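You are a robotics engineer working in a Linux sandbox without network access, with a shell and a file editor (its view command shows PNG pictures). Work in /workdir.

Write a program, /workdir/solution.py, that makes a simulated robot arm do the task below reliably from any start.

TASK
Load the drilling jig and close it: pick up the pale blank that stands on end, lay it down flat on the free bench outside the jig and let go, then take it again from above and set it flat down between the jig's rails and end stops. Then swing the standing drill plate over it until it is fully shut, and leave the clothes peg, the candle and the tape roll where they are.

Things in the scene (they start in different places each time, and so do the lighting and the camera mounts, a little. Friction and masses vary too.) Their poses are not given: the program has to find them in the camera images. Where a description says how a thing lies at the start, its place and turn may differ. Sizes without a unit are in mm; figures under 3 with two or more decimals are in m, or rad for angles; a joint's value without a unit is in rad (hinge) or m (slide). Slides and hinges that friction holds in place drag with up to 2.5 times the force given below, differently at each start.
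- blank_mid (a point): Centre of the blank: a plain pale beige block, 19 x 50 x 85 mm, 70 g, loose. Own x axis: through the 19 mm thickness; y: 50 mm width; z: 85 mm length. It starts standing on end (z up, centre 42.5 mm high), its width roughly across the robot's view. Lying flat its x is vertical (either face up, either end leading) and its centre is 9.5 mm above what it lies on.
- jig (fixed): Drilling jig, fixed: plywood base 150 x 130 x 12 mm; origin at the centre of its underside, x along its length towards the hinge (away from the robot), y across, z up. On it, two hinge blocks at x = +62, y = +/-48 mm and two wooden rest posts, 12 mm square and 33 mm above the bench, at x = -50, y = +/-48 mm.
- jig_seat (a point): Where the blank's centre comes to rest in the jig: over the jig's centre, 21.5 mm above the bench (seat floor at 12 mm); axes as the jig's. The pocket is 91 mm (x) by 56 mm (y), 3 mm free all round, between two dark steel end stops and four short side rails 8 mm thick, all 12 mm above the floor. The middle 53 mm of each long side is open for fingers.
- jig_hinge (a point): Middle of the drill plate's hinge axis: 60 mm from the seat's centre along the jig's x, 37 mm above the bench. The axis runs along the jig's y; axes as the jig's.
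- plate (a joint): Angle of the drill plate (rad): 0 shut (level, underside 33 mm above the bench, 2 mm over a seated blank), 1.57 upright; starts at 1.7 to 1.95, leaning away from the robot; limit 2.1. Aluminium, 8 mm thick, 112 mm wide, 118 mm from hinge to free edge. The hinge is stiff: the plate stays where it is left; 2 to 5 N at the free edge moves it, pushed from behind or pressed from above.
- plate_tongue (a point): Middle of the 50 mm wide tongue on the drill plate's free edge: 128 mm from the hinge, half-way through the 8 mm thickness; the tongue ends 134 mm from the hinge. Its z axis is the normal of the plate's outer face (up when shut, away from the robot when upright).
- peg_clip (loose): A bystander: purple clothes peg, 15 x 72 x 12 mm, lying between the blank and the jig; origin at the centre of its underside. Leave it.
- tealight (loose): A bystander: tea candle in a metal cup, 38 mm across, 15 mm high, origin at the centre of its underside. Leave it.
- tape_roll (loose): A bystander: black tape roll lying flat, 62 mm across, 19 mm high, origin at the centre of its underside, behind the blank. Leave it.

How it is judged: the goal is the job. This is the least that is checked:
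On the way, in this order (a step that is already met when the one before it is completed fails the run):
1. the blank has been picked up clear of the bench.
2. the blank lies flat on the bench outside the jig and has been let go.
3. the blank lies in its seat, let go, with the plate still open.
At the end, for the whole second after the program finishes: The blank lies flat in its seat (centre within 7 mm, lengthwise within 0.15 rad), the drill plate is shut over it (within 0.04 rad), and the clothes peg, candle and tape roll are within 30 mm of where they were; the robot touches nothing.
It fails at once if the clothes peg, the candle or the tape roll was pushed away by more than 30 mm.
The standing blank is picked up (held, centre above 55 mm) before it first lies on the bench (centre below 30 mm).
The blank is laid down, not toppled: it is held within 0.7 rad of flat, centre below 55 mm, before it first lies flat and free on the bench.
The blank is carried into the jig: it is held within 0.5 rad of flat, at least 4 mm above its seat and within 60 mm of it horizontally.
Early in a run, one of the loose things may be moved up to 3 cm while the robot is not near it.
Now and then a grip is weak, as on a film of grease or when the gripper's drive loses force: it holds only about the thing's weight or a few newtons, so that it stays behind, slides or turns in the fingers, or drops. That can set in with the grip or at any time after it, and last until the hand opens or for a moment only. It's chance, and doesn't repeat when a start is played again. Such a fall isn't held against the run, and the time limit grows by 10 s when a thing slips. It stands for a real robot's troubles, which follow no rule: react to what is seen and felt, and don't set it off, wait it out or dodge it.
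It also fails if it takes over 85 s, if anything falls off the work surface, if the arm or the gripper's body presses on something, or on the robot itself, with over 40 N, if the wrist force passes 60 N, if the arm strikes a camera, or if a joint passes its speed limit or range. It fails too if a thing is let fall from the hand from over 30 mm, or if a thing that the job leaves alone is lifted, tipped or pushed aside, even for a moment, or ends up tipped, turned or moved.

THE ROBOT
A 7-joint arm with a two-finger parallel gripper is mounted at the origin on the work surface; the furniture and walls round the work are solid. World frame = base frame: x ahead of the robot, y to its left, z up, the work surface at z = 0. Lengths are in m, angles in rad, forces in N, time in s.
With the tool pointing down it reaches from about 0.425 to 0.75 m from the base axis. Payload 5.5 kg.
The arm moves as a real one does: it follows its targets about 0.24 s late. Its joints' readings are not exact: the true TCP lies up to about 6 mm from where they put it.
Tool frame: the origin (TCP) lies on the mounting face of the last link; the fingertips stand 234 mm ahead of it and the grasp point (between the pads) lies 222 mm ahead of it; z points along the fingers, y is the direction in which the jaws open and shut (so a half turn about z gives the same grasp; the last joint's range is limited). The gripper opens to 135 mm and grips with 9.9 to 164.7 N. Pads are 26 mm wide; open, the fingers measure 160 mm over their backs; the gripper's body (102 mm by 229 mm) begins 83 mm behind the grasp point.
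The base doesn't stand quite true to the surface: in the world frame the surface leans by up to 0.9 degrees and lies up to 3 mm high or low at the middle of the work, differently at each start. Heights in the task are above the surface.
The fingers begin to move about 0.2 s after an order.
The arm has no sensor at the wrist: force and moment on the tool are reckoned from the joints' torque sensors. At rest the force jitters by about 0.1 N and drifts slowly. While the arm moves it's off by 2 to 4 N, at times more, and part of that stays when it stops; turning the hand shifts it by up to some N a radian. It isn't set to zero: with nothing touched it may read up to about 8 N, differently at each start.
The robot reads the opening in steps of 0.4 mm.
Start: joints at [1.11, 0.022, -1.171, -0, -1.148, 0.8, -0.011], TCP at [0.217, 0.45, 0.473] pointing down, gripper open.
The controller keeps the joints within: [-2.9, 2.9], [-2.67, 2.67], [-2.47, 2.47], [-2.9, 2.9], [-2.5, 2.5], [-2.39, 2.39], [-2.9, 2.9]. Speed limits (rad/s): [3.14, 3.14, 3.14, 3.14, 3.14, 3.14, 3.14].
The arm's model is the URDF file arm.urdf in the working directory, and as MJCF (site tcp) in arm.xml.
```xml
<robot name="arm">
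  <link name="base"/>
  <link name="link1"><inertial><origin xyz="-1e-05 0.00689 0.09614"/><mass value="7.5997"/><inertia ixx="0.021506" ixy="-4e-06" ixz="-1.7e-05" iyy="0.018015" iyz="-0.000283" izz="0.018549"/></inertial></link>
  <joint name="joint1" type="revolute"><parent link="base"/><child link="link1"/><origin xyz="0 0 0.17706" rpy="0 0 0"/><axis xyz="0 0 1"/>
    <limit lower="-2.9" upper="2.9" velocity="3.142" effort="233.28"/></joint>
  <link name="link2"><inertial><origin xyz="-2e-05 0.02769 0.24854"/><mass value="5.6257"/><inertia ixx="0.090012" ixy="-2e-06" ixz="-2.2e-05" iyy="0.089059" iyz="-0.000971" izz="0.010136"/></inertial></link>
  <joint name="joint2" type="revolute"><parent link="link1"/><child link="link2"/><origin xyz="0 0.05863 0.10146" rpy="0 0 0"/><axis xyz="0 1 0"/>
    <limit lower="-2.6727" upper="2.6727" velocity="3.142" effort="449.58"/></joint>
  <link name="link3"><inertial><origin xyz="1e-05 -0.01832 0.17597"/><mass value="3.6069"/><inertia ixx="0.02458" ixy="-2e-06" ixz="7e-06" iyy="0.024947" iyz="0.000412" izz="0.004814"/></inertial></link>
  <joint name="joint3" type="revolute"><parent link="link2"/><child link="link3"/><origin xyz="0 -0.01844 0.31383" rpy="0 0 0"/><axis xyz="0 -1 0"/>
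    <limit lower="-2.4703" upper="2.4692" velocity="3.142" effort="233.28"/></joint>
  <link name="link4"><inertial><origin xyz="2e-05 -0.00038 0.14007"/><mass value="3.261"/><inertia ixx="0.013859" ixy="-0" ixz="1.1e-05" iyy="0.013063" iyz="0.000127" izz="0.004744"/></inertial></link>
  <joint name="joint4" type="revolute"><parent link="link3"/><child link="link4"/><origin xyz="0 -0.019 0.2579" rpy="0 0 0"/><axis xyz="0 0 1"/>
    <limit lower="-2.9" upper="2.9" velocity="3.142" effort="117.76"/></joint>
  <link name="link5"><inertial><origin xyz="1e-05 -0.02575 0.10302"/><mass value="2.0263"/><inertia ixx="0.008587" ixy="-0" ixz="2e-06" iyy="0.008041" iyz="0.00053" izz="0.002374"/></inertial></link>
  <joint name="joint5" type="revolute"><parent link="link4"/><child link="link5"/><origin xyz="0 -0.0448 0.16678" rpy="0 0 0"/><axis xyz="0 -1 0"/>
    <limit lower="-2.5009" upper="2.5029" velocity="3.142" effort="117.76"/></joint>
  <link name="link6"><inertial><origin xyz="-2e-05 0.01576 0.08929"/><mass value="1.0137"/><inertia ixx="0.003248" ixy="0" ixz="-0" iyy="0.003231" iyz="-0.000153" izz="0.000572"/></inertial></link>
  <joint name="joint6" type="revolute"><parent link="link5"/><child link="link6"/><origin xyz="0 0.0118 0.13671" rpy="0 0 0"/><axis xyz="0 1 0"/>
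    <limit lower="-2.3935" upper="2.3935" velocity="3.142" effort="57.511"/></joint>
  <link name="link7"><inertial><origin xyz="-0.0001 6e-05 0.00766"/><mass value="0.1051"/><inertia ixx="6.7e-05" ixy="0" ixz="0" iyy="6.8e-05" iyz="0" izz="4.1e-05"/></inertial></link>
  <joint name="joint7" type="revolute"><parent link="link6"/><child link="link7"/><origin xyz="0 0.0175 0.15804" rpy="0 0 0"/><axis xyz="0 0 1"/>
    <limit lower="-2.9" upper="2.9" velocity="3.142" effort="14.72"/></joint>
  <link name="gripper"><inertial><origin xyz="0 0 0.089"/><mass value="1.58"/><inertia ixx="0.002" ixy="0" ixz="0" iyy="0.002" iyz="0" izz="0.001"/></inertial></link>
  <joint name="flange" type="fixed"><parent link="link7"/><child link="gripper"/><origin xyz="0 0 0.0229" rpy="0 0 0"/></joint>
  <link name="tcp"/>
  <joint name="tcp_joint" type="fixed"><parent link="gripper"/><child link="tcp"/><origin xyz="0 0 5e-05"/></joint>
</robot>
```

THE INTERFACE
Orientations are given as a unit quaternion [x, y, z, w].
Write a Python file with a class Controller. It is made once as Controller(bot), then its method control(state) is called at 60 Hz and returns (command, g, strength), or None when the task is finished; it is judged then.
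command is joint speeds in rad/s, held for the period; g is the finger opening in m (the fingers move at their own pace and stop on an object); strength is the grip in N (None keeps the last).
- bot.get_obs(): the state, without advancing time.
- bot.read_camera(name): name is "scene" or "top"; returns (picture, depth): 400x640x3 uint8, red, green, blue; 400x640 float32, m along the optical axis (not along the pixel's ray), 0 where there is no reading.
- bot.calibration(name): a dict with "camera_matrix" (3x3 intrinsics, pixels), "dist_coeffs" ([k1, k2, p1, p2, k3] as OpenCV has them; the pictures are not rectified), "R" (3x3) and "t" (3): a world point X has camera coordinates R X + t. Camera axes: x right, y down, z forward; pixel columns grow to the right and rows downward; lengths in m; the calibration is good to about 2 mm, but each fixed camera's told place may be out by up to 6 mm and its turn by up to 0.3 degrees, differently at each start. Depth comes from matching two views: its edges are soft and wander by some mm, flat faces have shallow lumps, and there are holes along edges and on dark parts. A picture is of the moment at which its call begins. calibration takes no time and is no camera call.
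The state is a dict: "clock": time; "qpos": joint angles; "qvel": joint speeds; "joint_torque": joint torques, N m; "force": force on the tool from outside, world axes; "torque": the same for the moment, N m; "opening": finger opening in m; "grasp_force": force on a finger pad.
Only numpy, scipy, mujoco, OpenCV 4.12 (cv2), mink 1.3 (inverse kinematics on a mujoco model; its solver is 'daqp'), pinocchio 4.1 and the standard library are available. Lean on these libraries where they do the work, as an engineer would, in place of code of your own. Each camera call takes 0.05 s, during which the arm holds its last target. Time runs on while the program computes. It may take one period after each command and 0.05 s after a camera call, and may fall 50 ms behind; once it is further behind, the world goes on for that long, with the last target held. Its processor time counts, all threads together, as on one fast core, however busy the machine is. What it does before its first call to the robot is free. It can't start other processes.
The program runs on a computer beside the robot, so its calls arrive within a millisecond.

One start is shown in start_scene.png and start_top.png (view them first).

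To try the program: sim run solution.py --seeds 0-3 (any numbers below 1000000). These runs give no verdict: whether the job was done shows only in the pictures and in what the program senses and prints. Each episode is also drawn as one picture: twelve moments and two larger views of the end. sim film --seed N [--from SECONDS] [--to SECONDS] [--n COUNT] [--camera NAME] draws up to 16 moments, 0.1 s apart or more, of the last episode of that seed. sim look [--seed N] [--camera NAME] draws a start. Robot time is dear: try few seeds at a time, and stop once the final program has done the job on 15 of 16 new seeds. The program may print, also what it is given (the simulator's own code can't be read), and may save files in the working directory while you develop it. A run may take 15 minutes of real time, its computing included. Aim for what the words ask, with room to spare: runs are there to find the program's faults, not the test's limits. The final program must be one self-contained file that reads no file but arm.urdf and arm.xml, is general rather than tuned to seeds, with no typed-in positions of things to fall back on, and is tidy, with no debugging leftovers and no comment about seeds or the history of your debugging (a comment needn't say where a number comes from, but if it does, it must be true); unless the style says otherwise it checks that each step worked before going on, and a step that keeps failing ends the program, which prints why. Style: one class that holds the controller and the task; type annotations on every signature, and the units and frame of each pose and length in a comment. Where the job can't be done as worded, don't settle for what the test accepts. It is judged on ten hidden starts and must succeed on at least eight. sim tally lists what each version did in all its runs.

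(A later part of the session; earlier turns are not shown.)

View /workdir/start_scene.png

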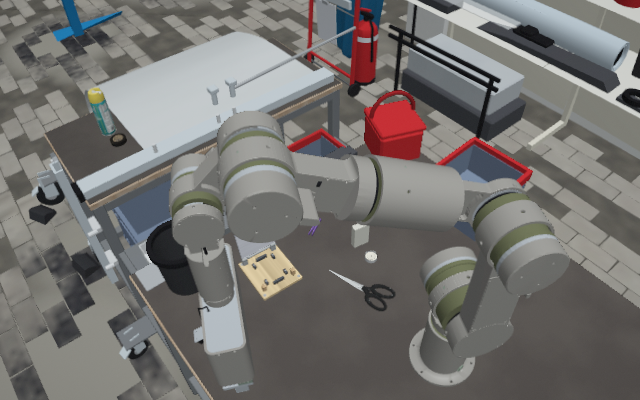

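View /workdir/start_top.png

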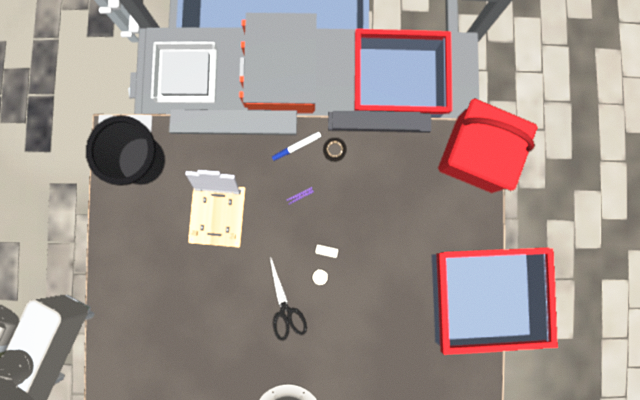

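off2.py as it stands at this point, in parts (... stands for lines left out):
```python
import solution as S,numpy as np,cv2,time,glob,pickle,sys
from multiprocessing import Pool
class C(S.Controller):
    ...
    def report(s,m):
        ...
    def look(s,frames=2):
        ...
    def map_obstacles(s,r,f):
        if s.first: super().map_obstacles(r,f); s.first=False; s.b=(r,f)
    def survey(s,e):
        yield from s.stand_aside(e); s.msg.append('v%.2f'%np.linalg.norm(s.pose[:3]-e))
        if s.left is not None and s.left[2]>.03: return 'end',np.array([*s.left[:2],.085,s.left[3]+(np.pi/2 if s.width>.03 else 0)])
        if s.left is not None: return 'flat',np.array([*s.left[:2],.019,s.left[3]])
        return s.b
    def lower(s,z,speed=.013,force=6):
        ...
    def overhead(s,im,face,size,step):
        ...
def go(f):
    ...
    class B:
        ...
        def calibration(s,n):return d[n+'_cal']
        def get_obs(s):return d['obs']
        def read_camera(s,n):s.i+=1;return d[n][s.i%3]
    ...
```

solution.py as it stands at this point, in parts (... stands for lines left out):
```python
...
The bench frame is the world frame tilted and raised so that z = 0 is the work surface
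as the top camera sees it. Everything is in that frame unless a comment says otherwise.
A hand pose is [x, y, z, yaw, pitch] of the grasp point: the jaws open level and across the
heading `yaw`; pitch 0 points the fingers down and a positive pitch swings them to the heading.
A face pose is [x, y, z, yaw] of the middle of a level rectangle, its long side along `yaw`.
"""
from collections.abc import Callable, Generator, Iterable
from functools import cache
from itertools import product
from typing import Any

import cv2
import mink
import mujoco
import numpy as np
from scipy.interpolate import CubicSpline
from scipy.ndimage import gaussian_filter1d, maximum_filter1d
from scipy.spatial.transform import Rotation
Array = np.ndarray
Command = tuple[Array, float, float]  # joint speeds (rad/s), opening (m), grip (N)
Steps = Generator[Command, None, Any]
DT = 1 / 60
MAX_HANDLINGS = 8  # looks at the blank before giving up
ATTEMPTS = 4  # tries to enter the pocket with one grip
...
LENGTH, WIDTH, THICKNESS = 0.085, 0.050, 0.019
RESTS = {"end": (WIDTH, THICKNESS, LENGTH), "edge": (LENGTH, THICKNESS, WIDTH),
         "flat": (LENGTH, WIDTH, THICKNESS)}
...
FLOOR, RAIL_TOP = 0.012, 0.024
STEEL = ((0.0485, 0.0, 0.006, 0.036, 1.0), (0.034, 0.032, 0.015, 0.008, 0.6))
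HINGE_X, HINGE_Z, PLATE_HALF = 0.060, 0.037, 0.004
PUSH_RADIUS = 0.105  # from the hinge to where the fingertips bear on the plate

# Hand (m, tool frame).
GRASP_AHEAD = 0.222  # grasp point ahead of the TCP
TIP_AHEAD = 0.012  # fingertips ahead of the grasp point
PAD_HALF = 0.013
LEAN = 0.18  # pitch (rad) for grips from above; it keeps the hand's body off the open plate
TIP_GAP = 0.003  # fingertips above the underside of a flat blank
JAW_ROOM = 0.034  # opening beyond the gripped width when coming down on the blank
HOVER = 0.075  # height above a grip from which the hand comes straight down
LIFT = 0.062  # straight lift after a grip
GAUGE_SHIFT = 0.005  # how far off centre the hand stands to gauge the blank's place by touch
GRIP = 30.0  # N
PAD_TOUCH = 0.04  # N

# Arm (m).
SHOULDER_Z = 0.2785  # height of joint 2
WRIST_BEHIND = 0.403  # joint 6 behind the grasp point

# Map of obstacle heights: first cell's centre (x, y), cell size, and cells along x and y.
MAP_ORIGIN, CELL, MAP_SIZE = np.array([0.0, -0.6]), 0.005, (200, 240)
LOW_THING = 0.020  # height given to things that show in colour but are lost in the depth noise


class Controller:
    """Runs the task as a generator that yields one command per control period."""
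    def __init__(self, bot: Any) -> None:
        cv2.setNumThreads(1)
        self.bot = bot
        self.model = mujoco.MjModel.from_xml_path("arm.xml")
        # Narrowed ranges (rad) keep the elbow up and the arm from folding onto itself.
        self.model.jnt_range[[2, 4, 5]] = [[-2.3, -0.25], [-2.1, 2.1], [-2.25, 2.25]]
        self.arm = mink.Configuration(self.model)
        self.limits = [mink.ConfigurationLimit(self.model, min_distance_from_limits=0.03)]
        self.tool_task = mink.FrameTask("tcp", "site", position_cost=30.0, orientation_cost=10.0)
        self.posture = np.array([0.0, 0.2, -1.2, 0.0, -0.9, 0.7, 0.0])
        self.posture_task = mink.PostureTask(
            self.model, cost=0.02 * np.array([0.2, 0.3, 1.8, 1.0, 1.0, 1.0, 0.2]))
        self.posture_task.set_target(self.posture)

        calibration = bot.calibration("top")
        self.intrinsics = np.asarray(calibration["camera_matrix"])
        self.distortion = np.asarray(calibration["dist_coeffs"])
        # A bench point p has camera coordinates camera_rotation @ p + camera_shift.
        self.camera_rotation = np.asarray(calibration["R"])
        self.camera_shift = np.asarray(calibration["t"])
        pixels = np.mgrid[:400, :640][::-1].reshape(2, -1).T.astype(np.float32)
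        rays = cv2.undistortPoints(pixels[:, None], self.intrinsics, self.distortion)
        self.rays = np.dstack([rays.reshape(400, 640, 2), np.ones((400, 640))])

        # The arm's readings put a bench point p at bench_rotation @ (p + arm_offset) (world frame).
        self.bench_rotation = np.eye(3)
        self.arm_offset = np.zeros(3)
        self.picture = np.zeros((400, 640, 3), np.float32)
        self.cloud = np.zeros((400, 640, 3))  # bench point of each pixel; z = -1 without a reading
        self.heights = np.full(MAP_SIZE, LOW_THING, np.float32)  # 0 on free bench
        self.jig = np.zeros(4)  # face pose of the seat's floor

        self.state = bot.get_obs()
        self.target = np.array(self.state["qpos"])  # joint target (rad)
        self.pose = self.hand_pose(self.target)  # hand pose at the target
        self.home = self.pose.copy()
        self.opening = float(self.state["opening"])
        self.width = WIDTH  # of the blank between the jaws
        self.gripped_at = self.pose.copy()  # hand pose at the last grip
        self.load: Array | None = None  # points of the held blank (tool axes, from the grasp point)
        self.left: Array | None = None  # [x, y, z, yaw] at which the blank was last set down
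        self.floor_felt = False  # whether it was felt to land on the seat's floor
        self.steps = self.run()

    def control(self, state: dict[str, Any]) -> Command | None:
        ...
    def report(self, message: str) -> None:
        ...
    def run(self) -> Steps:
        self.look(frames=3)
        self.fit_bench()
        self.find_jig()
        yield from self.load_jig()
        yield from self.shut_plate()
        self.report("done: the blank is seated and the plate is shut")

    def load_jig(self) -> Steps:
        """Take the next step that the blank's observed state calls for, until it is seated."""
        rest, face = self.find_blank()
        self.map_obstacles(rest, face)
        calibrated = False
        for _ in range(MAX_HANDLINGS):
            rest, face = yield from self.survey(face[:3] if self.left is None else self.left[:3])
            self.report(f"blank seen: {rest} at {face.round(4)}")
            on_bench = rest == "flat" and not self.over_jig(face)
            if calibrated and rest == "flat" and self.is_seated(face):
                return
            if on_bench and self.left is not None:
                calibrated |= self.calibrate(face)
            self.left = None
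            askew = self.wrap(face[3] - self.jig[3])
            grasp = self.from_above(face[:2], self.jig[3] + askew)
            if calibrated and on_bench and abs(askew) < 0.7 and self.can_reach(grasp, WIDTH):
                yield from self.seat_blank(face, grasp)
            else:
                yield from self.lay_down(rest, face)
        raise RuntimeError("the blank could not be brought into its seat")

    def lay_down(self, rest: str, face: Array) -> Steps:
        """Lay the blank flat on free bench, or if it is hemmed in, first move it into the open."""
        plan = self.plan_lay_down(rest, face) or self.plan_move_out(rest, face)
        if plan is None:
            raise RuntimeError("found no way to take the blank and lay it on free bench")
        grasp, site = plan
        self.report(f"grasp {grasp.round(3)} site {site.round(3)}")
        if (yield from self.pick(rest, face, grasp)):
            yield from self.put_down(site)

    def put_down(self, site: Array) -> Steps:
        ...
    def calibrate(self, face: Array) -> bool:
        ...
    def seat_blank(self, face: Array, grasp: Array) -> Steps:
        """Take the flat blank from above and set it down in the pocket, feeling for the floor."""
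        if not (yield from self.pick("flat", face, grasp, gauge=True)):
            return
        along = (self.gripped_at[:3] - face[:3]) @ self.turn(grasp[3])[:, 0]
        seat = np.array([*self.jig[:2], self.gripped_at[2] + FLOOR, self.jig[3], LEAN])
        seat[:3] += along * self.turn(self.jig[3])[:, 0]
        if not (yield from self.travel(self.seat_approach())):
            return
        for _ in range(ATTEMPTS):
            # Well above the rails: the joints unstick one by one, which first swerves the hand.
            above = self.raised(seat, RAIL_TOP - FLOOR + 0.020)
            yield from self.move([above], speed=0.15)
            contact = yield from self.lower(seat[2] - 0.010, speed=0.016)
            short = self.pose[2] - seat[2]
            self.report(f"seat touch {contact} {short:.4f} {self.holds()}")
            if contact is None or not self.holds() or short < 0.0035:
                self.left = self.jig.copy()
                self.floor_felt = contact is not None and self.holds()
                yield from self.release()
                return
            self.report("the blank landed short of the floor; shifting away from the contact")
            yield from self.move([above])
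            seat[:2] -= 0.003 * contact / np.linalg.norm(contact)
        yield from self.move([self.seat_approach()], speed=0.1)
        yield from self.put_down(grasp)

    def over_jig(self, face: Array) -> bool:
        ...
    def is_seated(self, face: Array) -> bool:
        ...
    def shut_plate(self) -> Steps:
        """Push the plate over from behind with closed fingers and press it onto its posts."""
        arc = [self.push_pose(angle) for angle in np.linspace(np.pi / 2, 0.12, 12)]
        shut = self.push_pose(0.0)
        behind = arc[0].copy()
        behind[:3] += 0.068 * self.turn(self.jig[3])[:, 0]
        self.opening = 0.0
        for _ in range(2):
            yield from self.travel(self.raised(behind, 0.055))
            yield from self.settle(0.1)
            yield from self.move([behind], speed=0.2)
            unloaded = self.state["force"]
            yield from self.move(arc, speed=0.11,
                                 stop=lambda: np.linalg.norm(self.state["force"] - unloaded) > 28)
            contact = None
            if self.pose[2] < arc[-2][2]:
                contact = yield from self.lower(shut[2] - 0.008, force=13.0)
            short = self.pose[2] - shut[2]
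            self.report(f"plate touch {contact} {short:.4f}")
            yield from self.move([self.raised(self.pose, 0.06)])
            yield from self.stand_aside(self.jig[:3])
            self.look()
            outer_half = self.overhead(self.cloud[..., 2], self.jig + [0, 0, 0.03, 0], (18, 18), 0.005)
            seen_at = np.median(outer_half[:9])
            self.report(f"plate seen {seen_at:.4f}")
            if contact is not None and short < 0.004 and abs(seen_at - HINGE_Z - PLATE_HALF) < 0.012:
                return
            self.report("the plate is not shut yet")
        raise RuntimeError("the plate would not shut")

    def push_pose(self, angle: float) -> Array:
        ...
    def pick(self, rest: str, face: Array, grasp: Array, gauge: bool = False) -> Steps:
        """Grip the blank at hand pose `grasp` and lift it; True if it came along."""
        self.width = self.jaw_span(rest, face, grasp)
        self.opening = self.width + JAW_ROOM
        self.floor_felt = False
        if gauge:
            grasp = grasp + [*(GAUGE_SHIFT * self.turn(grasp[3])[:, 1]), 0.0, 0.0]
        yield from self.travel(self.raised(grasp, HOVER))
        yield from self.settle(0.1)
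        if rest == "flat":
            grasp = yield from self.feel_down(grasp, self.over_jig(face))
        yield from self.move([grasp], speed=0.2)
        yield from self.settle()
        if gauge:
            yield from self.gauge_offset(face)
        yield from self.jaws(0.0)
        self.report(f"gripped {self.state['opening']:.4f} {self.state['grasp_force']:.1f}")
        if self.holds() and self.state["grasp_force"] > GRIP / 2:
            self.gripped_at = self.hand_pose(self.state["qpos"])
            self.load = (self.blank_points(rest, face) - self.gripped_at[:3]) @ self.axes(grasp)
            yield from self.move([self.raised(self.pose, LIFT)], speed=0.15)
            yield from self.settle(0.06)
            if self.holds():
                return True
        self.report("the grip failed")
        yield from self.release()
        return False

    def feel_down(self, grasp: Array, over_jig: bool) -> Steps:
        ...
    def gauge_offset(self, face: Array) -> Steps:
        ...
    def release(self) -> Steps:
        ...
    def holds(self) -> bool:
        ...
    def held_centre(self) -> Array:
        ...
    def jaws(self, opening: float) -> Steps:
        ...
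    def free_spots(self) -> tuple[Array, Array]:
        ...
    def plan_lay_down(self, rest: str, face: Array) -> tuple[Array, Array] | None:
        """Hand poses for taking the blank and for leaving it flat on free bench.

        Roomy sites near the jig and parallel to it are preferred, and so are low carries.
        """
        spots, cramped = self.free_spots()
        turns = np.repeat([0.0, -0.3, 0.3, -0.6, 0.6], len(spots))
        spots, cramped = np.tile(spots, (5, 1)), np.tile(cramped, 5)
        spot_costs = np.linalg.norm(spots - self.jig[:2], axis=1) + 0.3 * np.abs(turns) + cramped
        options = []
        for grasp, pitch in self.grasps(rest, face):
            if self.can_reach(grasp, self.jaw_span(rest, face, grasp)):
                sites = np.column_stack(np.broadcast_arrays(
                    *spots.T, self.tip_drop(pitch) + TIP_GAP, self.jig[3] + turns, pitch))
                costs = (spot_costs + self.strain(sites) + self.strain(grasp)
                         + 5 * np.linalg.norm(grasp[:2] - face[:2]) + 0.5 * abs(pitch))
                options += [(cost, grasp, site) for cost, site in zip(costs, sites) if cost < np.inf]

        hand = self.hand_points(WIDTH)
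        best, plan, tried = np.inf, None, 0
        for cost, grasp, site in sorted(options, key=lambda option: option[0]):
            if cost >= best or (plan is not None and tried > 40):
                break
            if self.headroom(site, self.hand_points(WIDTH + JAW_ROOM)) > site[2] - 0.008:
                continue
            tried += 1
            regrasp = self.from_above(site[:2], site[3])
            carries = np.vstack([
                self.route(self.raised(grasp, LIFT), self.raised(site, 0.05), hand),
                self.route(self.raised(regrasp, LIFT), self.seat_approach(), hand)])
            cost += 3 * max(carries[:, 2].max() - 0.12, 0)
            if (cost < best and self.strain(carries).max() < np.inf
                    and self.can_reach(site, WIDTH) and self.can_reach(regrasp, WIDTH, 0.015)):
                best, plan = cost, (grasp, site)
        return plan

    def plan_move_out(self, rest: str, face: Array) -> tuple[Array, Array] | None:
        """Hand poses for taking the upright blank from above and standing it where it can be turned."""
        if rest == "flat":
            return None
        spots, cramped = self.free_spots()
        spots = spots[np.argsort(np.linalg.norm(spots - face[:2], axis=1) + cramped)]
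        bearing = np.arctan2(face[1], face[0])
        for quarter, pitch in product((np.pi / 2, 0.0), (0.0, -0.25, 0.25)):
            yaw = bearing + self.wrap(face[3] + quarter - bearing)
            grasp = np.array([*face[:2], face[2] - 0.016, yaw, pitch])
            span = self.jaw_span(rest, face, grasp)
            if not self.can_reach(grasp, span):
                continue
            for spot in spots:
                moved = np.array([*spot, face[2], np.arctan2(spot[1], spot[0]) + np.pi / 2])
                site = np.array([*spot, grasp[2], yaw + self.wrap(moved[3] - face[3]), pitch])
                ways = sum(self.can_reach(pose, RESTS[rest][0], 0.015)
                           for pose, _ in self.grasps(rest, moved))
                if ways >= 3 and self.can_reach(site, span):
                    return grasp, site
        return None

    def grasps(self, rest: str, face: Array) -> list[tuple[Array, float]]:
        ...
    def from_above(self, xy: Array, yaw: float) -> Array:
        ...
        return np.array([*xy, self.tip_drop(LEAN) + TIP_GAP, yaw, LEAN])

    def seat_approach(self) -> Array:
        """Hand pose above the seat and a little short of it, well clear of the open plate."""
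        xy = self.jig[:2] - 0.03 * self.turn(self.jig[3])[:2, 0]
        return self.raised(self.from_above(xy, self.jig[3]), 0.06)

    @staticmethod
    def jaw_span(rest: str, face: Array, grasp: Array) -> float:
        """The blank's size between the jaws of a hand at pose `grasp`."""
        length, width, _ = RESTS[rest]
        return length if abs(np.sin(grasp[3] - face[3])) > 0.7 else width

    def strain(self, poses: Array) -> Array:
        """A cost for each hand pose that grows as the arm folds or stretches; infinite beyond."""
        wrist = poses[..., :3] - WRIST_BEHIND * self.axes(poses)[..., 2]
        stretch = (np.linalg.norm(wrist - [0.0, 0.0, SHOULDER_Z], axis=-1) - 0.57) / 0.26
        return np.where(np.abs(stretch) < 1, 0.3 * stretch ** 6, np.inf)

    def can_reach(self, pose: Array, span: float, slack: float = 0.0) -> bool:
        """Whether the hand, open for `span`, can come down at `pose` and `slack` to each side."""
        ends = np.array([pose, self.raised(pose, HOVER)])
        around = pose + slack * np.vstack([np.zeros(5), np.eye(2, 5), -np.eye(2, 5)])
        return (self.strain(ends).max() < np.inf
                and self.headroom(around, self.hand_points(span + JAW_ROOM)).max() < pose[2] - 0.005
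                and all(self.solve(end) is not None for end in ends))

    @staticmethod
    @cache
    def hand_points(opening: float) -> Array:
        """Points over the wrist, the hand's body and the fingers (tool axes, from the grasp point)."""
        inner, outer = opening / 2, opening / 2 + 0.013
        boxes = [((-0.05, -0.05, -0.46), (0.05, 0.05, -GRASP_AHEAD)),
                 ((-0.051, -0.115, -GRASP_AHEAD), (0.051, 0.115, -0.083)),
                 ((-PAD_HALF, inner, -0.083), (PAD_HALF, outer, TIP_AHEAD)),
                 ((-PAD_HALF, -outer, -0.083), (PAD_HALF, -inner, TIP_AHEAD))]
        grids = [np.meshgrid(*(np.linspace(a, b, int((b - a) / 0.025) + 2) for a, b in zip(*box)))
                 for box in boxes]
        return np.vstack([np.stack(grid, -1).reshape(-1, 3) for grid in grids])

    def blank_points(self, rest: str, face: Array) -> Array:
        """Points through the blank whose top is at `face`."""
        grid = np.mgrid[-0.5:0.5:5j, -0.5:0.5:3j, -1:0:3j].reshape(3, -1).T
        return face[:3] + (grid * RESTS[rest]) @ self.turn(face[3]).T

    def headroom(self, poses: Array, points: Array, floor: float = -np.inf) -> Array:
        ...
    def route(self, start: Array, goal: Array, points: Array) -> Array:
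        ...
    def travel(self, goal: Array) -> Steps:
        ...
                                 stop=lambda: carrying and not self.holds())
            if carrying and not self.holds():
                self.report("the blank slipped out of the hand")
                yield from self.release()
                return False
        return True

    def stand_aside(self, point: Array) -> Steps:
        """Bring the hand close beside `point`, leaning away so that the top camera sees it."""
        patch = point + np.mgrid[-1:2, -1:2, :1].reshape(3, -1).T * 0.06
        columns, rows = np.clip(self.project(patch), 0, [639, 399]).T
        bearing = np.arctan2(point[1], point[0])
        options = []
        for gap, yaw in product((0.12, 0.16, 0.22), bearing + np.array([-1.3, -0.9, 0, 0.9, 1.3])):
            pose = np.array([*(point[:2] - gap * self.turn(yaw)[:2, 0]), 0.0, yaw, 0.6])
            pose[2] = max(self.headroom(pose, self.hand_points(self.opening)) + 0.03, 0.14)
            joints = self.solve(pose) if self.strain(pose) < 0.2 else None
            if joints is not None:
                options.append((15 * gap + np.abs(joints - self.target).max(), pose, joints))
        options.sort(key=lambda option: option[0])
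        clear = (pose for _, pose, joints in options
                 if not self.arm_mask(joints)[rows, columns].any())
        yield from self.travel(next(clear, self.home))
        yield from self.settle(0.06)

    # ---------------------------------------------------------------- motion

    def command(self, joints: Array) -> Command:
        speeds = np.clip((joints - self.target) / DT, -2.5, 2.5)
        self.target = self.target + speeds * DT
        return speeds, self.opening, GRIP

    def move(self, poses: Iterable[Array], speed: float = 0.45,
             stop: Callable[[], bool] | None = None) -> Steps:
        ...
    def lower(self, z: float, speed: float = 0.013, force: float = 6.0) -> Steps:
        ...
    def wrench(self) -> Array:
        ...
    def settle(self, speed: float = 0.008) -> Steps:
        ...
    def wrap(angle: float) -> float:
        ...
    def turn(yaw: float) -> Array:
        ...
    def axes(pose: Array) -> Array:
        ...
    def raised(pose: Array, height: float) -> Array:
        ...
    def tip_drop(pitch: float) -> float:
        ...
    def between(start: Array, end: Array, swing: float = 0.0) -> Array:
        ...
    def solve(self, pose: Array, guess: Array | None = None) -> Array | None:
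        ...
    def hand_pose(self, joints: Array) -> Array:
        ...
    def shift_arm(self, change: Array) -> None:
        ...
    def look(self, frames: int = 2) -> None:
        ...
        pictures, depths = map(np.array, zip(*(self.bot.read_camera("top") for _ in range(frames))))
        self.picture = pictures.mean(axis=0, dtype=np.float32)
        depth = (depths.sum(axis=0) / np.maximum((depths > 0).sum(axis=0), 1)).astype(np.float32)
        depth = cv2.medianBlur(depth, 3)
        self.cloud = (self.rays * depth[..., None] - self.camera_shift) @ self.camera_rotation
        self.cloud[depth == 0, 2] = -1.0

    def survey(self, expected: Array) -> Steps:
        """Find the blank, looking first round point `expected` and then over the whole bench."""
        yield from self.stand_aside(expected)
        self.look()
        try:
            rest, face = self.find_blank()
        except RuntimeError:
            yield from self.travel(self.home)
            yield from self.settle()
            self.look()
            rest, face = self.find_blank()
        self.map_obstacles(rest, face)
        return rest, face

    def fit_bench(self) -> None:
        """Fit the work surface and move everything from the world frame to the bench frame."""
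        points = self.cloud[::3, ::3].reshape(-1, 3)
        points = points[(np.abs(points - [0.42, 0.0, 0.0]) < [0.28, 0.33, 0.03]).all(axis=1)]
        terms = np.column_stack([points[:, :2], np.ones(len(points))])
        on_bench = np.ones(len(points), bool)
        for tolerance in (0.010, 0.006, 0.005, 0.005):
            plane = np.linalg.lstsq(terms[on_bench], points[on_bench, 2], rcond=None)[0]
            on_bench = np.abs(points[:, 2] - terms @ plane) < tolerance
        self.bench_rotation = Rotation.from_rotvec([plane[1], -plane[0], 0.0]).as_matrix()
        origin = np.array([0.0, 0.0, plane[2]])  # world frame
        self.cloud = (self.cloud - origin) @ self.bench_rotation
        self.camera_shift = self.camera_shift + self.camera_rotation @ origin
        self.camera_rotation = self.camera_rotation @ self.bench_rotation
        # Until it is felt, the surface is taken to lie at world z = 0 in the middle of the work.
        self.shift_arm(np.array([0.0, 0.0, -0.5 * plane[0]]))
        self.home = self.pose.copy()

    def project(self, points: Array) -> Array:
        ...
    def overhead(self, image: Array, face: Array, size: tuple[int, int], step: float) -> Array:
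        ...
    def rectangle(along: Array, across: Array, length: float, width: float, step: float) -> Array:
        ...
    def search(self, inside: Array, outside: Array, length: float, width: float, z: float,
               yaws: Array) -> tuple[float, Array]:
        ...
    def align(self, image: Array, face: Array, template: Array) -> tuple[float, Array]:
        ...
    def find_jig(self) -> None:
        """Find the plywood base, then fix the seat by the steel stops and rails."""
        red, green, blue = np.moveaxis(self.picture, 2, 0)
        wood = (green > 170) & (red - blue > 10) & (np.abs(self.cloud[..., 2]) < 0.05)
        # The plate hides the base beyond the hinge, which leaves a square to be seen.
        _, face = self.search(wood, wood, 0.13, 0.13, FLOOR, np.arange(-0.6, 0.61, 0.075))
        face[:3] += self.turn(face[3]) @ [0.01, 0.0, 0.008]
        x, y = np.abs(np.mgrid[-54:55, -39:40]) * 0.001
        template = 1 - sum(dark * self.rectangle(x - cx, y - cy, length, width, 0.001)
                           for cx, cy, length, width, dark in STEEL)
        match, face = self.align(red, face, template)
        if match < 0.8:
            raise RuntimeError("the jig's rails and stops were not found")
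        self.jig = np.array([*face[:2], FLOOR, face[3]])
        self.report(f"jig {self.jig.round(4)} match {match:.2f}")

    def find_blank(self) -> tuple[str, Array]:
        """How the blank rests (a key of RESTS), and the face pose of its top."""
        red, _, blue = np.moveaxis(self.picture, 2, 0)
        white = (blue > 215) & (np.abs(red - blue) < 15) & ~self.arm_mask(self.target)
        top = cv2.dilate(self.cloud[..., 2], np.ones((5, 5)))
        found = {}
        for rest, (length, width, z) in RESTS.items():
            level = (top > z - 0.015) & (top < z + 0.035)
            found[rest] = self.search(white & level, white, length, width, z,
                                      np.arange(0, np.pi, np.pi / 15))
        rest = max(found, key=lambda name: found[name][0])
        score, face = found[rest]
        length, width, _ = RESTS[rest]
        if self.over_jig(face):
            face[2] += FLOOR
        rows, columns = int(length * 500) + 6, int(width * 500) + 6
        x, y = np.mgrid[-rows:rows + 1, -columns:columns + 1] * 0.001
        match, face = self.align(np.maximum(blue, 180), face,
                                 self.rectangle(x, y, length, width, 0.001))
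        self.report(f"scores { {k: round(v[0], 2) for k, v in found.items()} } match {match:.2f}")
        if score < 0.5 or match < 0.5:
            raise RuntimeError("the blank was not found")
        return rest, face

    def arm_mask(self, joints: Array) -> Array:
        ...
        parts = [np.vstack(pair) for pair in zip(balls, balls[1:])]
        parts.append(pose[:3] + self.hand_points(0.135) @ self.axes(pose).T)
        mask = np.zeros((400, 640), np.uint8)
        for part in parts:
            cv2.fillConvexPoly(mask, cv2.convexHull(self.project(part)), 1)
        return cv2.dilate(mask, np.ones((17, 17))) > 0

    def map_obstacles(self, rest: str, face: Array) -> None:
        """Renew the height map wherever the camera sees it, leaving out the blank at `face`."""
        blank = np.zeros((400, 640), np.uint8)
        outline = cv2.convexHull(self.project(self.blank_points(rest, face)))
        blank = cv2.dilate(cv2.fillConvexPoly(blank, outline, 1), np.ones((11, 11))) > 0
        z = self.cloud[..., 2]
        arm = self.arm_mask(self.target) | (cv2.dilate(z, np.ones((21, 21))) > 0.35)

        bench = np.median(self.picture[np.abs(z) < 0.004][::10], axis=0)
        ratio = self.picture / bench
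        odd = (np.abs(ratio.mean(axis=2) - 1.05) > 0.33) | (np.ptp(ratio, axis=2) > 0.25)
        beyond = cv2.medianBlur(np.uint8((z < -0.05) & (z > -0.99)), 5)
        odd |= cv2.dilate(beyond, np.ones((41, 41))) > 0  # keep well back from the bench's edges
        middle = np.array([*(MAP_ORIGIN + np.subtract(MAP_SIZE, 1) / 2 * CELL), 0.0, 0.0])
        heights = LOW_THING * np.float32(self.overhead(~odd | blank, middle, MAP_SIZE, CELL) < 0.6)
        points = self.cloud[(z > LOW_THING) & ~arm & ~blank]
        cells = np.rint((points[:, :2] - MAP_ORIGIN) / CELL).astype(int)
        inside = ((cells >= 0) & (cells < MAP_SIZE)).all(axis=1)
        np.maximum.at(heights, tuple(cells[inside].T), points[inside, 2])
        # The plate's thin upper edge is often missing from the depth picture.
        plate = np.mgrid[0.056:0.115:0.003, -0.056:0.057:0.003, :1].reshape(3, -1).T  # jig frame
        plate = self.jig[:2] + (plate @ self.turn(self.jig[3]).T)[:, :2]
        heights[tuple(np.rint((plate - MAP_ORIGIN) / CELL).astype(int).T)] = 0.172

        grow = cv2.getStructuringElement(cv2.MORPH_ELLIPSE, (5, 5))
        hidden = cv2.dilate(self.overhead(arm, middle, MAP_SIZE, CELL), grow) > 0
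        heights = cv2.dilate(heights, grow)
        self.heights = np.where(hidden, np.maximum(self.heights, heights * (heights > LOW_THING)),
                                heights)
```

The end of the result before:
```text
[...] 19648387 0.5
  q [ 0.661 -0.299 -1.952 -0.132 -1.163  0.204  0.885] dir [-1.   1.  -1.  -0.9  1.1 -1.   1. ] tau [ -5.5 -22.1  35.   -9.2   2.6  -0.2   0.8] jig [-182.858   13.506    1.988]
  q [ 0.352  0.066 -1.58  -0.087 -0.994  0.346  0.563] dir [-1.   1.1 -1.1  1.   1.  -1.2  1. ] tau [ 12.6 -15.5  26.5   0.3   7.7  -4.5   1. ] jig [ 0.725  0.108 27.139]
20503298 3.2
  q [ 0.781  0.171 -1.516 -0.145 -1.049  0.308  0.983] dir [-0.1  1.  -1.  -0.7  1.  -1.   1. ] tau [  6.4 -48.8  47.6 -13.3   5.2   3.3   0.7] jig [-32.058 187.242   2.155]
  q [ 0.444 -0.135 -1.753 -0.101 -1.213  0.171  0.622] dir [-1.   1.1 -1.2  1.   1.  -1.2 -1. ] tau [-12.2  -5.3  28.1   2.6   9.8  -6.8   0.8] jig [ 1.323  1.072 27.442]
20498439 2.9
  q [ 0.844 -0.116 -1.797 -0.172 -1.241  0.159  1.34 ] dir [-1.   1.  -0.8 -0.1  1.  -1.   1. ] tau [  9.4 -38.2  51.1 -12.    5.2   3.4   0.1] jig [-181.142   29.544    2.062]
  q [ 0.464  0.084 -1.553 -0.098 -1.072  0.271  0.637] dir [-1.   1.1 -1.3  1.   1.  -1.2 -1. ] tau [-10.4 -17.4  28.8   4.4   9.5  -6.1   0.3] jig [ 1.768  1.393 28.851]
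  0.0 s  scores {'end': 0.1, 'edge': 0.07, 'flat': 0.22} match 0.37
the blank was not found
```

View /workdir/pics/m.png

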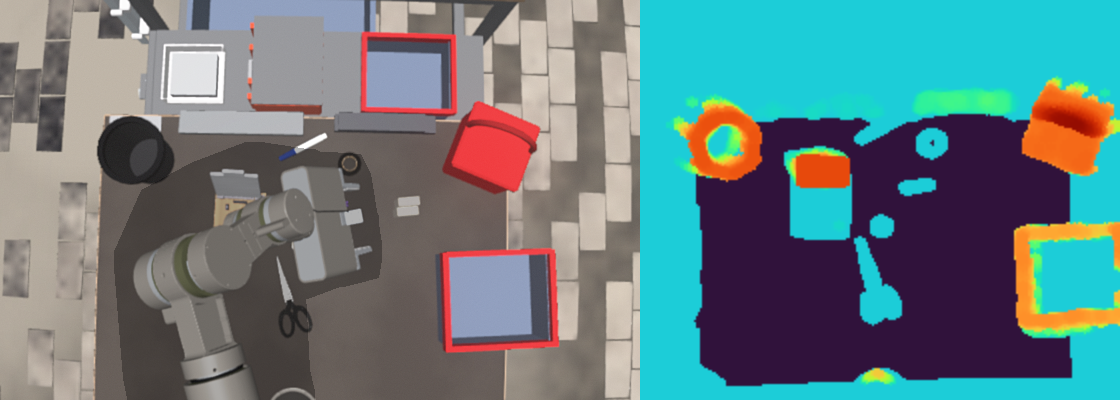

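```bash
cd /workdir; cat solution.py > c3.py; cat >> c3.py <<'E'
_B=Controller
class Controller(_B):
    def report(s,m): pass
    def go(s,q,T):
        a=s.target.copy();n=int(T*60)
        for k in range(1,n+1):
            u=k/n; yield s.command(a+(q-a)*u*u*(3-2*u))
    def run(s):
        s.look(1); s.fit_bench()
        yield from s.move([np.array([.58,.05,.25,-.9,.8])]); yield from s.settle()
        q0=s.target.copy()
        for j in range(6):
            R=[]
            for sg in(1,-1):
                yield from s.go(q0+sg*.05*np.eye(7)[j],.4); yield from s.go(q0+sg*.05*np.eye(7)[j],.2); yield from s.go(q0,.5); yield from s.go(q0,.6)
                s.look(2); q=s.bot.get_obs()['qpos']; p=s.hand_pose(q)
                if not R: c=np.r_[p[:3]-.05*s.axes(p)[:,2],0]
                R.append((s.overhead(s.picture[...,0],c,(200,200),.001),p,q))
            _,W=cv2.findTransformECC(R[0][0],R[1][0],np.eye(2,3,dtype='f'),cv2.MOTION_TRANSLATION,(3,50,1e-6),None,5)
            print(j+1,'seen',W[::-1,2].round(2),'read',((R[1][1]-R[0][1])[:3]*1000).round(2),'dq',((R[1][2]-R[0][2])*1000).round(1))
E
sim run c3.py --seeds 3,7 | grep -E "ran|seen|Stop|rror"
```

```text
seed 3: ran (25.58 s, 0.08 s of it while the program computed)
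    1 seen [ 0.01 -0.12] read [ 0.01 -0.14  0.  ] dq [-0.2 -0.   0.  -0.   0.   0.   0. ]
    2 seen [ 0.02 -0.  ] read [0.01 0.01 0.15] dq [-0.  -0.3  0.   0.   0.  -0.   0. ]
    3 seen [-0.12 -0.07] read [-0.1  -0.1  -0.18] dq [-0.   0.  -0.4  0.   0.   0.  -0. ]
    4 seen [ 0.08 -0.04] read [ 0.13 -0.13  0.21] dq [ 0.   0.   0.  -0.5 -0.   0.   0. ]
    5 seen [-0.15  0.09] read [-0.19  0.33 -0.01] dq [ 0.8 -0.  -0.  -0.  -0.4 -0.   0. ]
    6 seen [ 0.15 -0.08] read [ 0.22 -0.3  -0.01] dq [-0.8  0.   0.  -0.  -0.  -0.6  0. ]
seed 7: ran (25.82 s, 0.31 s of it while the program computed)
    1 seen [ 0.02 -0.21] read [ 0.01 -0.14  0.  ] dq [-0.2  0.   0.  -0.  -0.  -0.   0. ]
    2 seen [0.   0.01] read [0.01 0.01 0.15] dq [-0.  -0.3 -0.   0.   0.   0.   0. ]
    3 seen [-0.16 -0.16] read [-0.1  -0.1  -0.19] dq [ 0.   0.  -0.4  0.   0.   0.  -0. ]
    4 seen [ 0.17 -0.13] read [ 0.13 -0.14  0.21] dq [-0.  -0.   0.  -0.5  0.   0.   0. ]
    5 seen [-0.22  0.21] read [-0.19  0.29 -0.02] dq [ 0.8  0.   0.   0.  -0.4  0.  -0. ]
    6 seen [0.19 0.18] read [ 0.18  0.16 -0.01] dq [ 0.   0.   0.  -0.  -0.  -0.6  0. ]
```

```bash
cd /workdir; cat > an6.py <<'E'
from off2 import *
def f(fn):
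    d=pickle.load(open(fn,'rb'))
    class B:
        i=0
        def calibration(s,n):return d[n+'_cal']
        def get_obs(s):return d['obs']
        def read_camera(s,n):s.i+=1;return d[n][s.i%3]
    c=C(B());c.look(3);H0=(-c.camera_shift@c.camera_rotation)[2];c.fit_bench();c.find_jig()
    cam=-c.camera_shift@c.camera_rotation
    v=c.overhead(c.picture[...,0],c.jig+[0,0,.012,0],(561,401),.00025);x=(np.arange(561)-280)/4;y=(np.arange(401)-200)/4
    w=np.clip(240-v,0,None);p=w[(abs(x)>25)&(abs(x)<42)].mean(0);cy=[(p*y)[m].sum()/p[m].sum() for m in((y>22)&(y<41),(y<-22)&(y>-41))]
    p=w[:,abs(y)<14].mean(1);cx=[(p*x)[m].sum()/p[m].sum() for m in((x>41)&(x<55),(x<-41)&(x>-56))]
    z=c.cloud[...,2];prof=[np.median(z[(abs(c.cloud[...,1]-yy)<.04)&(abs(c.cloud[...,0]-.33)<.1)&(abs(z)<.012)])*1000 for yy in(-.25,-.1,.15,.3,.4)]
    return [cy[0]-cy[1],sum(cy)/2,cx[0]-cx[1],sum(cx)/2,(cam[2]-H0)*1000,*prof]
with Pool(4) as p: R=np.array(p.map(f,glob.glob('data/s_*.pkl')))
print(np.nanmean(R,0).round(2),np.nanstd(R,0).round(2))
E
OPENBLAS_NUM_THREADS=1 python3 an6.py
```

```text
[ 6.348e+01 -6.900e-01  9.736e+01 -1.300e-01 -3.790e+00 -3.000e-02
  9.000e-02  1.000e-02  1.300e-01 -2.200e-01] [0.25 0.18 0.33 0.21 5.42 0.6  0.65 0.66 0.86 0.89]
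```

```bash
cd /workdir; python3 - <<'E'
s=open('solution.py').read()
def rep(a,b):
    global s
    assert s.count(a)==1,a
    s=s.replace(a,b)
def block(a,b,new):
    global s
    i=s.index(a);j=s.index(b,i);s=s[:i]+new+s[j:]
rep('''        self.intrinsics = np.asarray(calibration["camera_matrix"])
''','''        self.intrinsics = np.array(calibration["camera_matrix"])
        self.intrinsics[[0, 1], [0, 1]] *= FOCAL_CORRECTION
''')
rep("# Map of obstacle","""# With the top camera's told focal length, the rails' known spacing measures 0.8 % short.
FOCAL_CORRECTION = 0.992

# Map of obstacle""")
rep("[0.01, 0.0, 0.008]","[0.01, 0.0, 0.010]")
rep('''            # Well above the rails: the joints unstick one by one, which first swerves the hand.
            above = self.raised(seat, RAIL_TOP - FLOOR + 0.020)
            yield from self.move([above], speed=0.15)
            contact = yield from self.lower(seat[2] - 0.010, speed=0.016)
''','''            # Straight down from well above, as joints that reverse near the rails swerve the hand.
            yield from self.move([self.raised(seat, 0.055)], speed=0.2)
            yield from self.move([self.raised(seat, RAIL_TOP - FLOOR + 0.009)], speed=0.2)
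            contact = yield from self.lower(seat[2] - 0.010)
''')
rep("            yield from self.move([above])\n","            yield from self.move([self.raised(seat, 0.03)])\n")
rep('''        rest, face = self.find_blank()
        self.map_obstacles(rest, face)
        calibrated = False
        for _ in range(MAX_HANDLINGS):
            rest, face = yield from self.survey(face[:3] if self.left is None else self.left[:3])
''','''        rest, face = yield from self.survey()
        calibrated = False
        for _ in range(MAX_HANDLINGS):
            expected = face if self.left is None else self.left
            yield from self.stand_aside(expected[:3], 0.04 if expected[2] > 0.04 else 0.065)
            rest, face = yield from self.survey()
''')
rep('''        self.look(frames=3)
        self.fit_bench()''','''        self.look(3)
        self.fit_bench()''')
rep('''        if (yield from self.pick(rest, face, grasp)):''','''        self.look(1)
        if np.linalg.norm((self.fit_blank(rest, face)[1] - face)[:2]) > 0.003:
            self.report("the blank has moved")
        elif (yield from self.pick(rest, face, grasp)):''')
rep("self.stand_aside(self.jig[:3])","self.stand_aside(self.jig[:3], 0.065)")
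block("    def stand_aside(","    # ---------------------------------------------------------------- motion",'''    def stand_aside(self, point: Array, radius: float) -> Steps:
        """Bring the hand close beside `point`, leaning so that the camera sees `radius` round it."""
        patch = point + [radius * self.turn(a)[:, 0] for a in np.arange(8) * np.pi / 4]
        columns, rows = np.clip(self.project(patch), 0, [639, 399]).T
        bearing = np.arctan2(point[1], point[0])
        options = []
        for gap, turn, pitch in product(radius + np.array([0.015, 0.045, 0.09, 0.15]),
                                        (-1.3, -0.9, 0.0, 0.9, 1.3), (-0.8, 0.8)):
            xy = point[:2] - np.sign(pitch) * gap * self.turn(bearing + turn)[:2, 0]
            pose = np.array([*xy, 0.0, bearing + turn, pitch])
            pose[2] = max(self.headroom(pose, self.hand_points(self.opening)) + 0.025, 0.125)
            joints = self.solve(pose) if self.strain(pose) < 0.2 else None
            if joints is not None:
                distance = np.linalg.norm(pose[:3] - point)
                options.append((25 * distance + np.abs(joints - self.target).max(), pose, joints))
        options.sort(key=lambda option: option[0])
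        clear = (pose for _, pose, joints in options
                 if not self.arm_mask(joints)[rows, columns].any())
        yield from self.travel(next(clear, self.home))
        yield from self.settle(0.06)

''')
block("    def survey(","    def fit_bench(",'''    def survey(self) -> Steps:
        """Find the blank and renew the obstacle map; moves the arm right away if it has to."""
        for attempt in range(3):
            if attempt == 2:
                yield from self.travel(self.home)
                yield from self.settle()
            self.look()
            found = self.find_blank()
            if found:
                self.map_obstacles(*found)
                return found
        raise RuntimeError("the blank was not found")

''')
block("    def find_blank(","    def map_obstacles(",'''    def find_blank(self) -> tuple[str, Array] | None:
        """How the blank rests (a key of RESTS) and the face pose of its top, if it is in full view."""
        red, _, blue = np.moveaxis(self.picture, 2, 0)
        white = (blue > 215) & (np.abs(red - blue) < 15)
        top = cv2.dilate(self.cloud[..., 2], np.ones((5, 5)))
        found = {}
        for rest, (length, width, z) in RESTS.items():
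            level = (top > z - 0.015) & (top < z + 0.035)
            found[rest] = self.search(white & level, white, length, width, z,
                                      np.arange(0, np.pi, np.pi / 15))
        rest = max(found, key=lambda name: found[name][0])
        score, face = found[rest]
        over_jig = self.over_jig(face)
        if over_jig:
            face[2] += FLOOR
        match, face = self.fit_blank(rest, face)
        self.report(f"scores { {k: round(v[0], 2) for k, v in found.items()} } match {match:.2f}")
        return (rest, face) if score > 0.5 and match > (0.6 if over_jig else 0.85) else None

    def fit_blank(self, rest: str, face: Array) -> tuple[float, Array]:
        """Refine the face pose of the blank's top; returns the match and the pose."""
        length, width, _ = RESTS[rest]
        rows, columns = int(length * 500) + 6, int(width * 500) + 6
        x, y = np.mgrid[-rows:rows + 1, -columns:columns + 1] * 0.001
        # Blue parts the blank from plywood, and the floor of 180 hides its shaded sides.
        return self.align(np.maximum(self.picture[..., 2], 180), face,
                          self.rectangle(x, y, length, width, 0.001))

    def arm_mask(self, joints: Array) -> Array:
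        """Pixels of the top camera that the arm may cover."""
        pose = self.hand_pose(joints)
        links = self.arm.data.xpos[2:7] @ self.bench_rotation - self.arm_offset
        discs = links[:, None] + [0.13 * self.turn(a)[:, 0] for a in np.arange(8) * np.pi / 4]
        parts = [np.vstack(pair) for pair in pairwise(discs)]
        parts += [pose[:3] + part @ self.axes(pose).T for part in self.hand_parts(self.opening)]
        mask = np.zeros((400, 640), np.uint8)
        for part in parts:
            cv2.fillConvexPoly(mask, cv2.convexHull(self.project(part)), 1)
        return mask

''')
rep("arm = self.arm_mask(self.target) | (cv2.dilate(z, np.ones((21, 21))) > 0.35)","arm = cv2.dilate(self.arm_mask(self.target) | (z > 0.35), np.ones((25, 25))) > 0")
rep("import product","import pairwise, product")
block("    def hand_points(","    def blank_points(",'''    def hand_parts(opening: float) -> list[Array]:
        """Points over the wrist, the hand's body and each finger (tool axes, from the grasp point)."""
        inner, outer = opening / 2, opening / 2 + 0.013
        boxes = [((-0.05, -0.05, -0.46), (0.05, 0.05, -GRASP_AHEAD)),
                 ((-0.051, -0.115, -GRASP_AHEAD), (0.051, 0.115, -0.083)),
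                 ((-PAD_HALF, inner, -0.083), (PAD_HALF, outer, TIP_AHEAD)),
                 ((-PAD_HALF, -outer, -0.083), (PAD_HALF, -inner, TIP_AHEAD))]
        grids = [np.meshgrid(*(np.linspace(a, b, int((b - a) / 0.025) + 2) for a, b in zip(*box)))
                 for box in boxes]
        return [np.stack(grid, -1).reshape(-1, 3) for grid in grids]

    def hand_points(self, opening: float) -> Array:
        return np.vstack(self.hand_parts(opening))

''')
# openings
rep("self.opening = self.width + JAW_ROOM","self.opening = self.opening_for(rest, self.width)")
rep("def can_reach(self, pose: Array, span: float,","def can_reach(self, pose: Array, opening: float,")
rep("Whether the hand, open for `span`, can","Whether the open hand can")
rep("self.hand_points(span + JAW_ROOM)","self.hand_points(opening)")
rep("self.can_reach(grasp, WIDTH):","self.can_reach(grasp, FLAT_OPENING):")
rep("self.can_reach(grasp, self.jaw_span(rest, face, grasp))","self.can_reach(grasp, self.opening_for(rest, self.jaw_span(rest, face, grasp)))")
rep("self.hand_points(WIDTH + JAW_ROOM)","self.hand_points(FLAT_OPENING)")
rep("self.can_reach(site, WIDTH) and self.can_reach(regrasp, WIDTH, 0.015)","self.can_reach(site, FLAT_OPENING)\n                    and self.can_reach(regrasp, FLAT_OPENING, 0.015)")
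rep("            span = self.jaw_span(rest, face, grasp)\n            if not self.can_reach(grasp, span):","            opening = self.opening_for(rest, self.jaw_span(rest, face, grasp))\n            if not self.can_reach(grasp, opening):")
rep("self.can_reach(pose, RESTS[rest][0], 0.015)","self.can_reach(pose, self.opening_for(rest, RESTS[rest][0]), 0.015)")
rep("self.can_reach(site, span)","self.can_reach(site, opening)")
rep("    def strain(",'''    @staticmethod
    def opening_for(rest: str, span: float) -> float:
        """Opening for coming down on the blank; wide when the fingers stay above its neighbours."""
        return FLAT_OPENING if rest == "flat" else min(span + 0.07, 0.135)

    def strain(''')
rep("JAW_ROOM = 0.034  # opening beyond the gripped width when coming down on the blank","FLAT_OPENING = 0.084  # when coming down on the flat blank")
open('solution.py','w').write(s)
s=open('off2.py').read()
rep("    def survey(s,e):\n        yield from s.stand_aside(e); s.msg.append('v%.2f'%np.linalg.norm(s.pose[:3]-e))","""    def fit_blank(s,r,f): return super().fit_blank(r,f) if s.first else (1,f)
    def stand_aside(s,e,r):
        yield from super().stand_aside(e,r); s.msg.append('v%.2f'%np.linalg.norm(s.pose[:3]-e))
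    def survey(s):
        if s.first: return (yield from super().survey())""")
open('off2.py','w').write(s)
E
python3 -V; OMP_NUM_THREADS=1 OPENBLAS_NUM_THREADS=1 python3 off2.py | sed 's/grasp \[[^]]*\]/G/g' | cut -c1-200
```

```text
Python 3.13.15
71844 T39 cpu2.7 v1.5 a11 zc0.11 d0.38 q3 -2.09 q5 -1.35 q7 2.1 jig[0.52 0.09 0.06] v0.07 G site [ 0.475  0.3    0.021 -0.236  0.873] v0.14 v0.14 v0.15
72330 T40 cpu2.6 v1.5 a6 zc0.11 d0.41 q3 -2.11 q5 -1.30 q7 2.2 jig[0.57 0.22 0.23] v0.07 G site [ 0.425  0.35   0.021 -0.073  0.96 ] v0.14 v0.14 v0.14
72950 T38 cpu2.6 v1.5 a16 zc0.11 d0.43 q3 -2.02 q5 -1.37 q7 2.1 jig[ 0.53  0.22 -0.16] v0.07 G site [ 0.375  0.35   0.021 -0.159  0.873] v0.14 v0.14 v0.14
73727 T40 cpu2.8 v1.5 a7 zc0.11 d0.31 q3 -2.18 q5 -1.35 q7 1.9 jig[ 0.55  0.17 -0.2 ] v0.08 G site [ 0.325  0.275  0.021 -0.196 -0.873] v0.14 v0.14 v0.14
57919 T39 cpu2.4 v1.5 a11 zc0.11 d0.38 q3 -2.09 q5 -1.35 q7 2.1 jig[0.52 0.09 0.06] v0.07 G site [ 0.475  0.3    0.021 -0.236  0.873] v0.14 v0.14 v0.15
79707 T38 cpu2.3 v1.5 a16 zc0.11 d0.43 q3 -2.02 q5 -1.37 q7 2.1 jig[ 0.53  0.22 -0.16] v0.07 G site [ 0.375  0.35   0.021 -0.159  0.873] v0.14 v0.14 v0.14
89427 T37 cpu2.5 v1.5 a13 zc0.12 d0.36 q3 -2.10 q5 -1.48 q7 2.2 jig[ 0.4   0.24 -0.07] v0.07 G site [ 0.25   0.35   0.021 -0.075  0.785] v0.14 v0.14 v0.14
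42324 T48 cpu2.5 v1.5 a11 zc0.13 d0.39 q3 -2.05 q5 -1.41 q7 2.1 jig[ 0.45  0.17 -0.17] v0.07 G site [ 0.475 -0.125  0.069 -0.257  0.   ] v0.10 G site [ 0.425  0.35   0.021 -0.169  0.873] v0.14 v0.14 v
13333 T40 cpu2.4 v1.5 a15 zc0.11 d0.32 q3 -2.18 q5 -1.33 q7 1.9 jig[ 0.5  0.2 -0.1] v0.07 G site [ 0.325  0.275  0.021 -0.095 -0.785] v0.14 v0.14 v0.14
49958 T50 cpu2.5 v1.5 a16 zc0.13 d0.35 q3 -2.14 q5 -1.37 q7 1.9 jig[ 0.48  0.15 -0.03] v0.07 G site [ 0.6   -0.275  0.069 -0.43   0.   ] v0.10 G site [ 0.325  0.275  0.021 -0.029 -0.785] v0.14 v0.14 v
24558 T40 cpu2.3 v1.5 a14 zc0.11 d0.39 q3 -2.06 q5 -1.48 q7 2.3 jig[0.47 0.23 0.15] v0.07 G site [ 0.275  0.325  0.021 -0.146  0.873] v0.14 v0.15 v0.15
99864 T41 cpu2.3 v1.5 a15 zc0.11 d0.35 q3 -2.14 q5 -1.30 q7 1.9 jig[0.51 0.2  0.15] v0.07 G site [ 0.3    0.325  0.021  0.147 -0.873] v0.14 v0.14 v0.14
68941 T37 cpu2.4 v1.5 a18 zc0.12 d0.36 q3 -2.12 q5 -1.48 q7 2.3 jig[ 0.42  0.28 -0.12] v0.07 G site [ 0.25   0.35   0.021 -0.124  0.873] v0.14 v0.14 v0.14
24934 T39 cpu2.8 v1.5 a16 zc0.11 d0.34 q3 -2.25 q5 -1.46 q7 2.1 jig[ 0.37  0.25 -0.19] v0.07 G site [ 0.575 -0.25   0.021 -0.188  0.785] v0.14 v0.14 v0.14
70874 T38 cpu2.2 v1.5 a13 zc0.12 d0.43 q3 -1.98 q5 -1.37 q7 1.9 jig[ 0.48  0.17 -0.13] v0.07 G site [ 0.45   0.35   0.021 -0.133  0.785] v0.14 v0.14 v0.14
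10598 T38 cpu2.3 v1.5 a5 zc0.11 d0.42 q3 -2.05 q5 -1.31 q7 1.9 jig[ 0.57  0.21 -0.08] v0.07 G site [ 0.425  0.35   0.021 -0.084  0.785] v0.14 v0.14 v0.14
70135 T48 cpu2.5 v1.5 a13 zc0.13 d0.39 q3 -2.02 q5 -1.35 q7 2.0 jig[0.43 0.22 0.19] v0.07 G site [ 0.425 -0.2    0.069 -0.44   0.   ] v0.10 G site [ 0.375  0.375  0.021 -0.109  0.785] v0.14 v0.16 v0.1
40329 T38 cpu2.4 v1.5 a5 zc0.13 d0.43 q3 -2.05 q5 -1.30 q7 1.9 jig[ 0.54  0.16 -0.05] v0.07 G site [ 0.45   0.35   0.021 -0.049  0.785] v0.14 v0.14 v0.14
97043 T40 cpu2.3 v1.5 a8 zc0.11 d0.31 q3 -2.24 q5 -1.37 q7 2.0 jig[ 0.44  0.26 -0.18] v0.07 G site [ 0.25   0.35   0.021  0.122 -0.873] v0.14 v0.14 v0.14
79162 T38 cpu2.5 v1.5 a12 zc0.11 d0.36 q3 -2.20 q5 -1.35 q7 2.2 jig[ 0.52  0.06 -0.03] v0.07 G site [ 0.475  0.225  0.021 -0.331  0.96 ] v0.14 v0.16 v0.14
13296 T38 cpu2.4 v1.5 a5 zc0.11 d0.44 q3 -1.91 q5 -1.31 q7 1.9 jig[ 0.52  0.2  -0.16] v0.07 G site [ 0.45   0.375  0.021 -0.165  0.785] v0.14 v0.14 v0.14
66729 T38 cpu2.3 v1.5 a11 zc0.13 d0.40 q3 -2.03 q5 -1.37 q7 2.2 jig[ 0.53  0.22 -0.17] v0.07 G site [ 0.375  0.35   0.021 -0.171  0.873] v0.14 v0.14 v0.14
77445 T38 cpu2.3 v1.5 a5 zc0.11 d0.39 q3 -2.17 q5 -1.33 q7 1.9 jig[0.51 0.19 0.04] v0.07 G site [0.4   0.35  0.021 0.036 0.785] v0.14 v0.14 v0.14
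34776 T41 cpu2.3 v1.5 a15 zc0.11 d0.32 q3 -2.25 q5 -1.31 q7 1.9 jig[ 0.51  0.19 -0.16] v0.07 G site [ 0.325  0.275  0.021 -0.161 -0.785] v0.14 v0.14 v0.14
96314 T39 cpu2.3 v1.5 a8 zc0.11 d0.40 q3 -2.05 q5 -1.30 q7 2.0 jig[0.56 0.13 0.09] v0.08 G site [ 0.475  0.3    0.021 -0.208  0.873] v0.14 v0.14 v0.16
25095 T39 cpu2.3 v1.5 a5 zc0.11 d0.35 q3 -2.13 q5 -1.31 q7 1.9 jig[ 0.56  0.15 -0.16] v0.07 G site [ 0.375  0.2    0.021 -0.156 -0.785] v0.14 v0.14 v0.14
16920 T40 cpu2.5 v1.5 a10 zc0.13 d0.38 q3 -2.13 q5 -1.37 q7 2.2 jig[0.51 0.11 0.03] v0.07 G site [ 0.45   0.275  0.021 -0.269  0.96 ] v0.14 v0.14 v0.15
83012 T38 cpu2.4 v1.5 a12 zc0.12 d0.40 q3 -1.99 q5 -1.41 q7 2.1 jig[ 0.47  0.1  -0.03] v0.07 G site [ 0.45   0.275  0.021 -0.331  0.873] v0.14 v0.14 v0.14
97356 T38 cpu2.4 v1.5 a11 zc0.11 d0.40 q3 -2.11 q5 -1.31 q7 1.9 jig[0.51 0.07 0.12] v0.07 G site [ 0.475  0.275  0.021 -0.182  0.785] v0.14 v0.16 v0.14
01146 T38 cpu2.5 v1.5 a14 zc0.11 d0.38 q3 -2.08 q5 -1.33 q7 1.9 jig[ 0.46  0.15 -0.05] v0.07 G site [ 0.45   0.35   0.021 -0.05   0.785] v0.14 v0.15 v0.15
80940 T40 cpu2.5 v1.5 a7 zc0.11 d0.33 q3 -2.19 q5 -1.43 q7 2.1 jig[ 0.42  0.2  -0.18] v0.07 G site [ 0.55  -0.125  0.021  0.419  0.96 ] v0.14 v0.14 v0.14
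93709 T41 cpu2.3 v1.5 a16 zc0.11 d0.34 q3 -2.19 q5 -1.34 q7 1.9 jig[ 0.48  0.21 -0.07] v0.07 G site [ 0.275  0.325  0.021 -0.074 -0.873] v0.14 v0.14 v0.14
68228 T41 cpu2.4 v1.5 a10 zc0.11 d0.35 q3 -2.24 q5 -1.30 q7 1.9 jig[0.57 0.18 0.07] v0.07 G site [ 0.35   0.25   0.021  0.068 -0.785] v0.14 v0.14 v0.14
12317 T50 cpu2.5 v1.5 a7 zc0.13 d0.40 q3 -2.15 q5 -1.32 q7 1.9 jig[0.57 0.2  0.01] v0.07 G site [ 0.45  -0.2    0.069 -0.418  0.   ] v0.10 G site [0.425 0.35  0.021 0.012 0.785] v0.14 v0.14 v0.14
```

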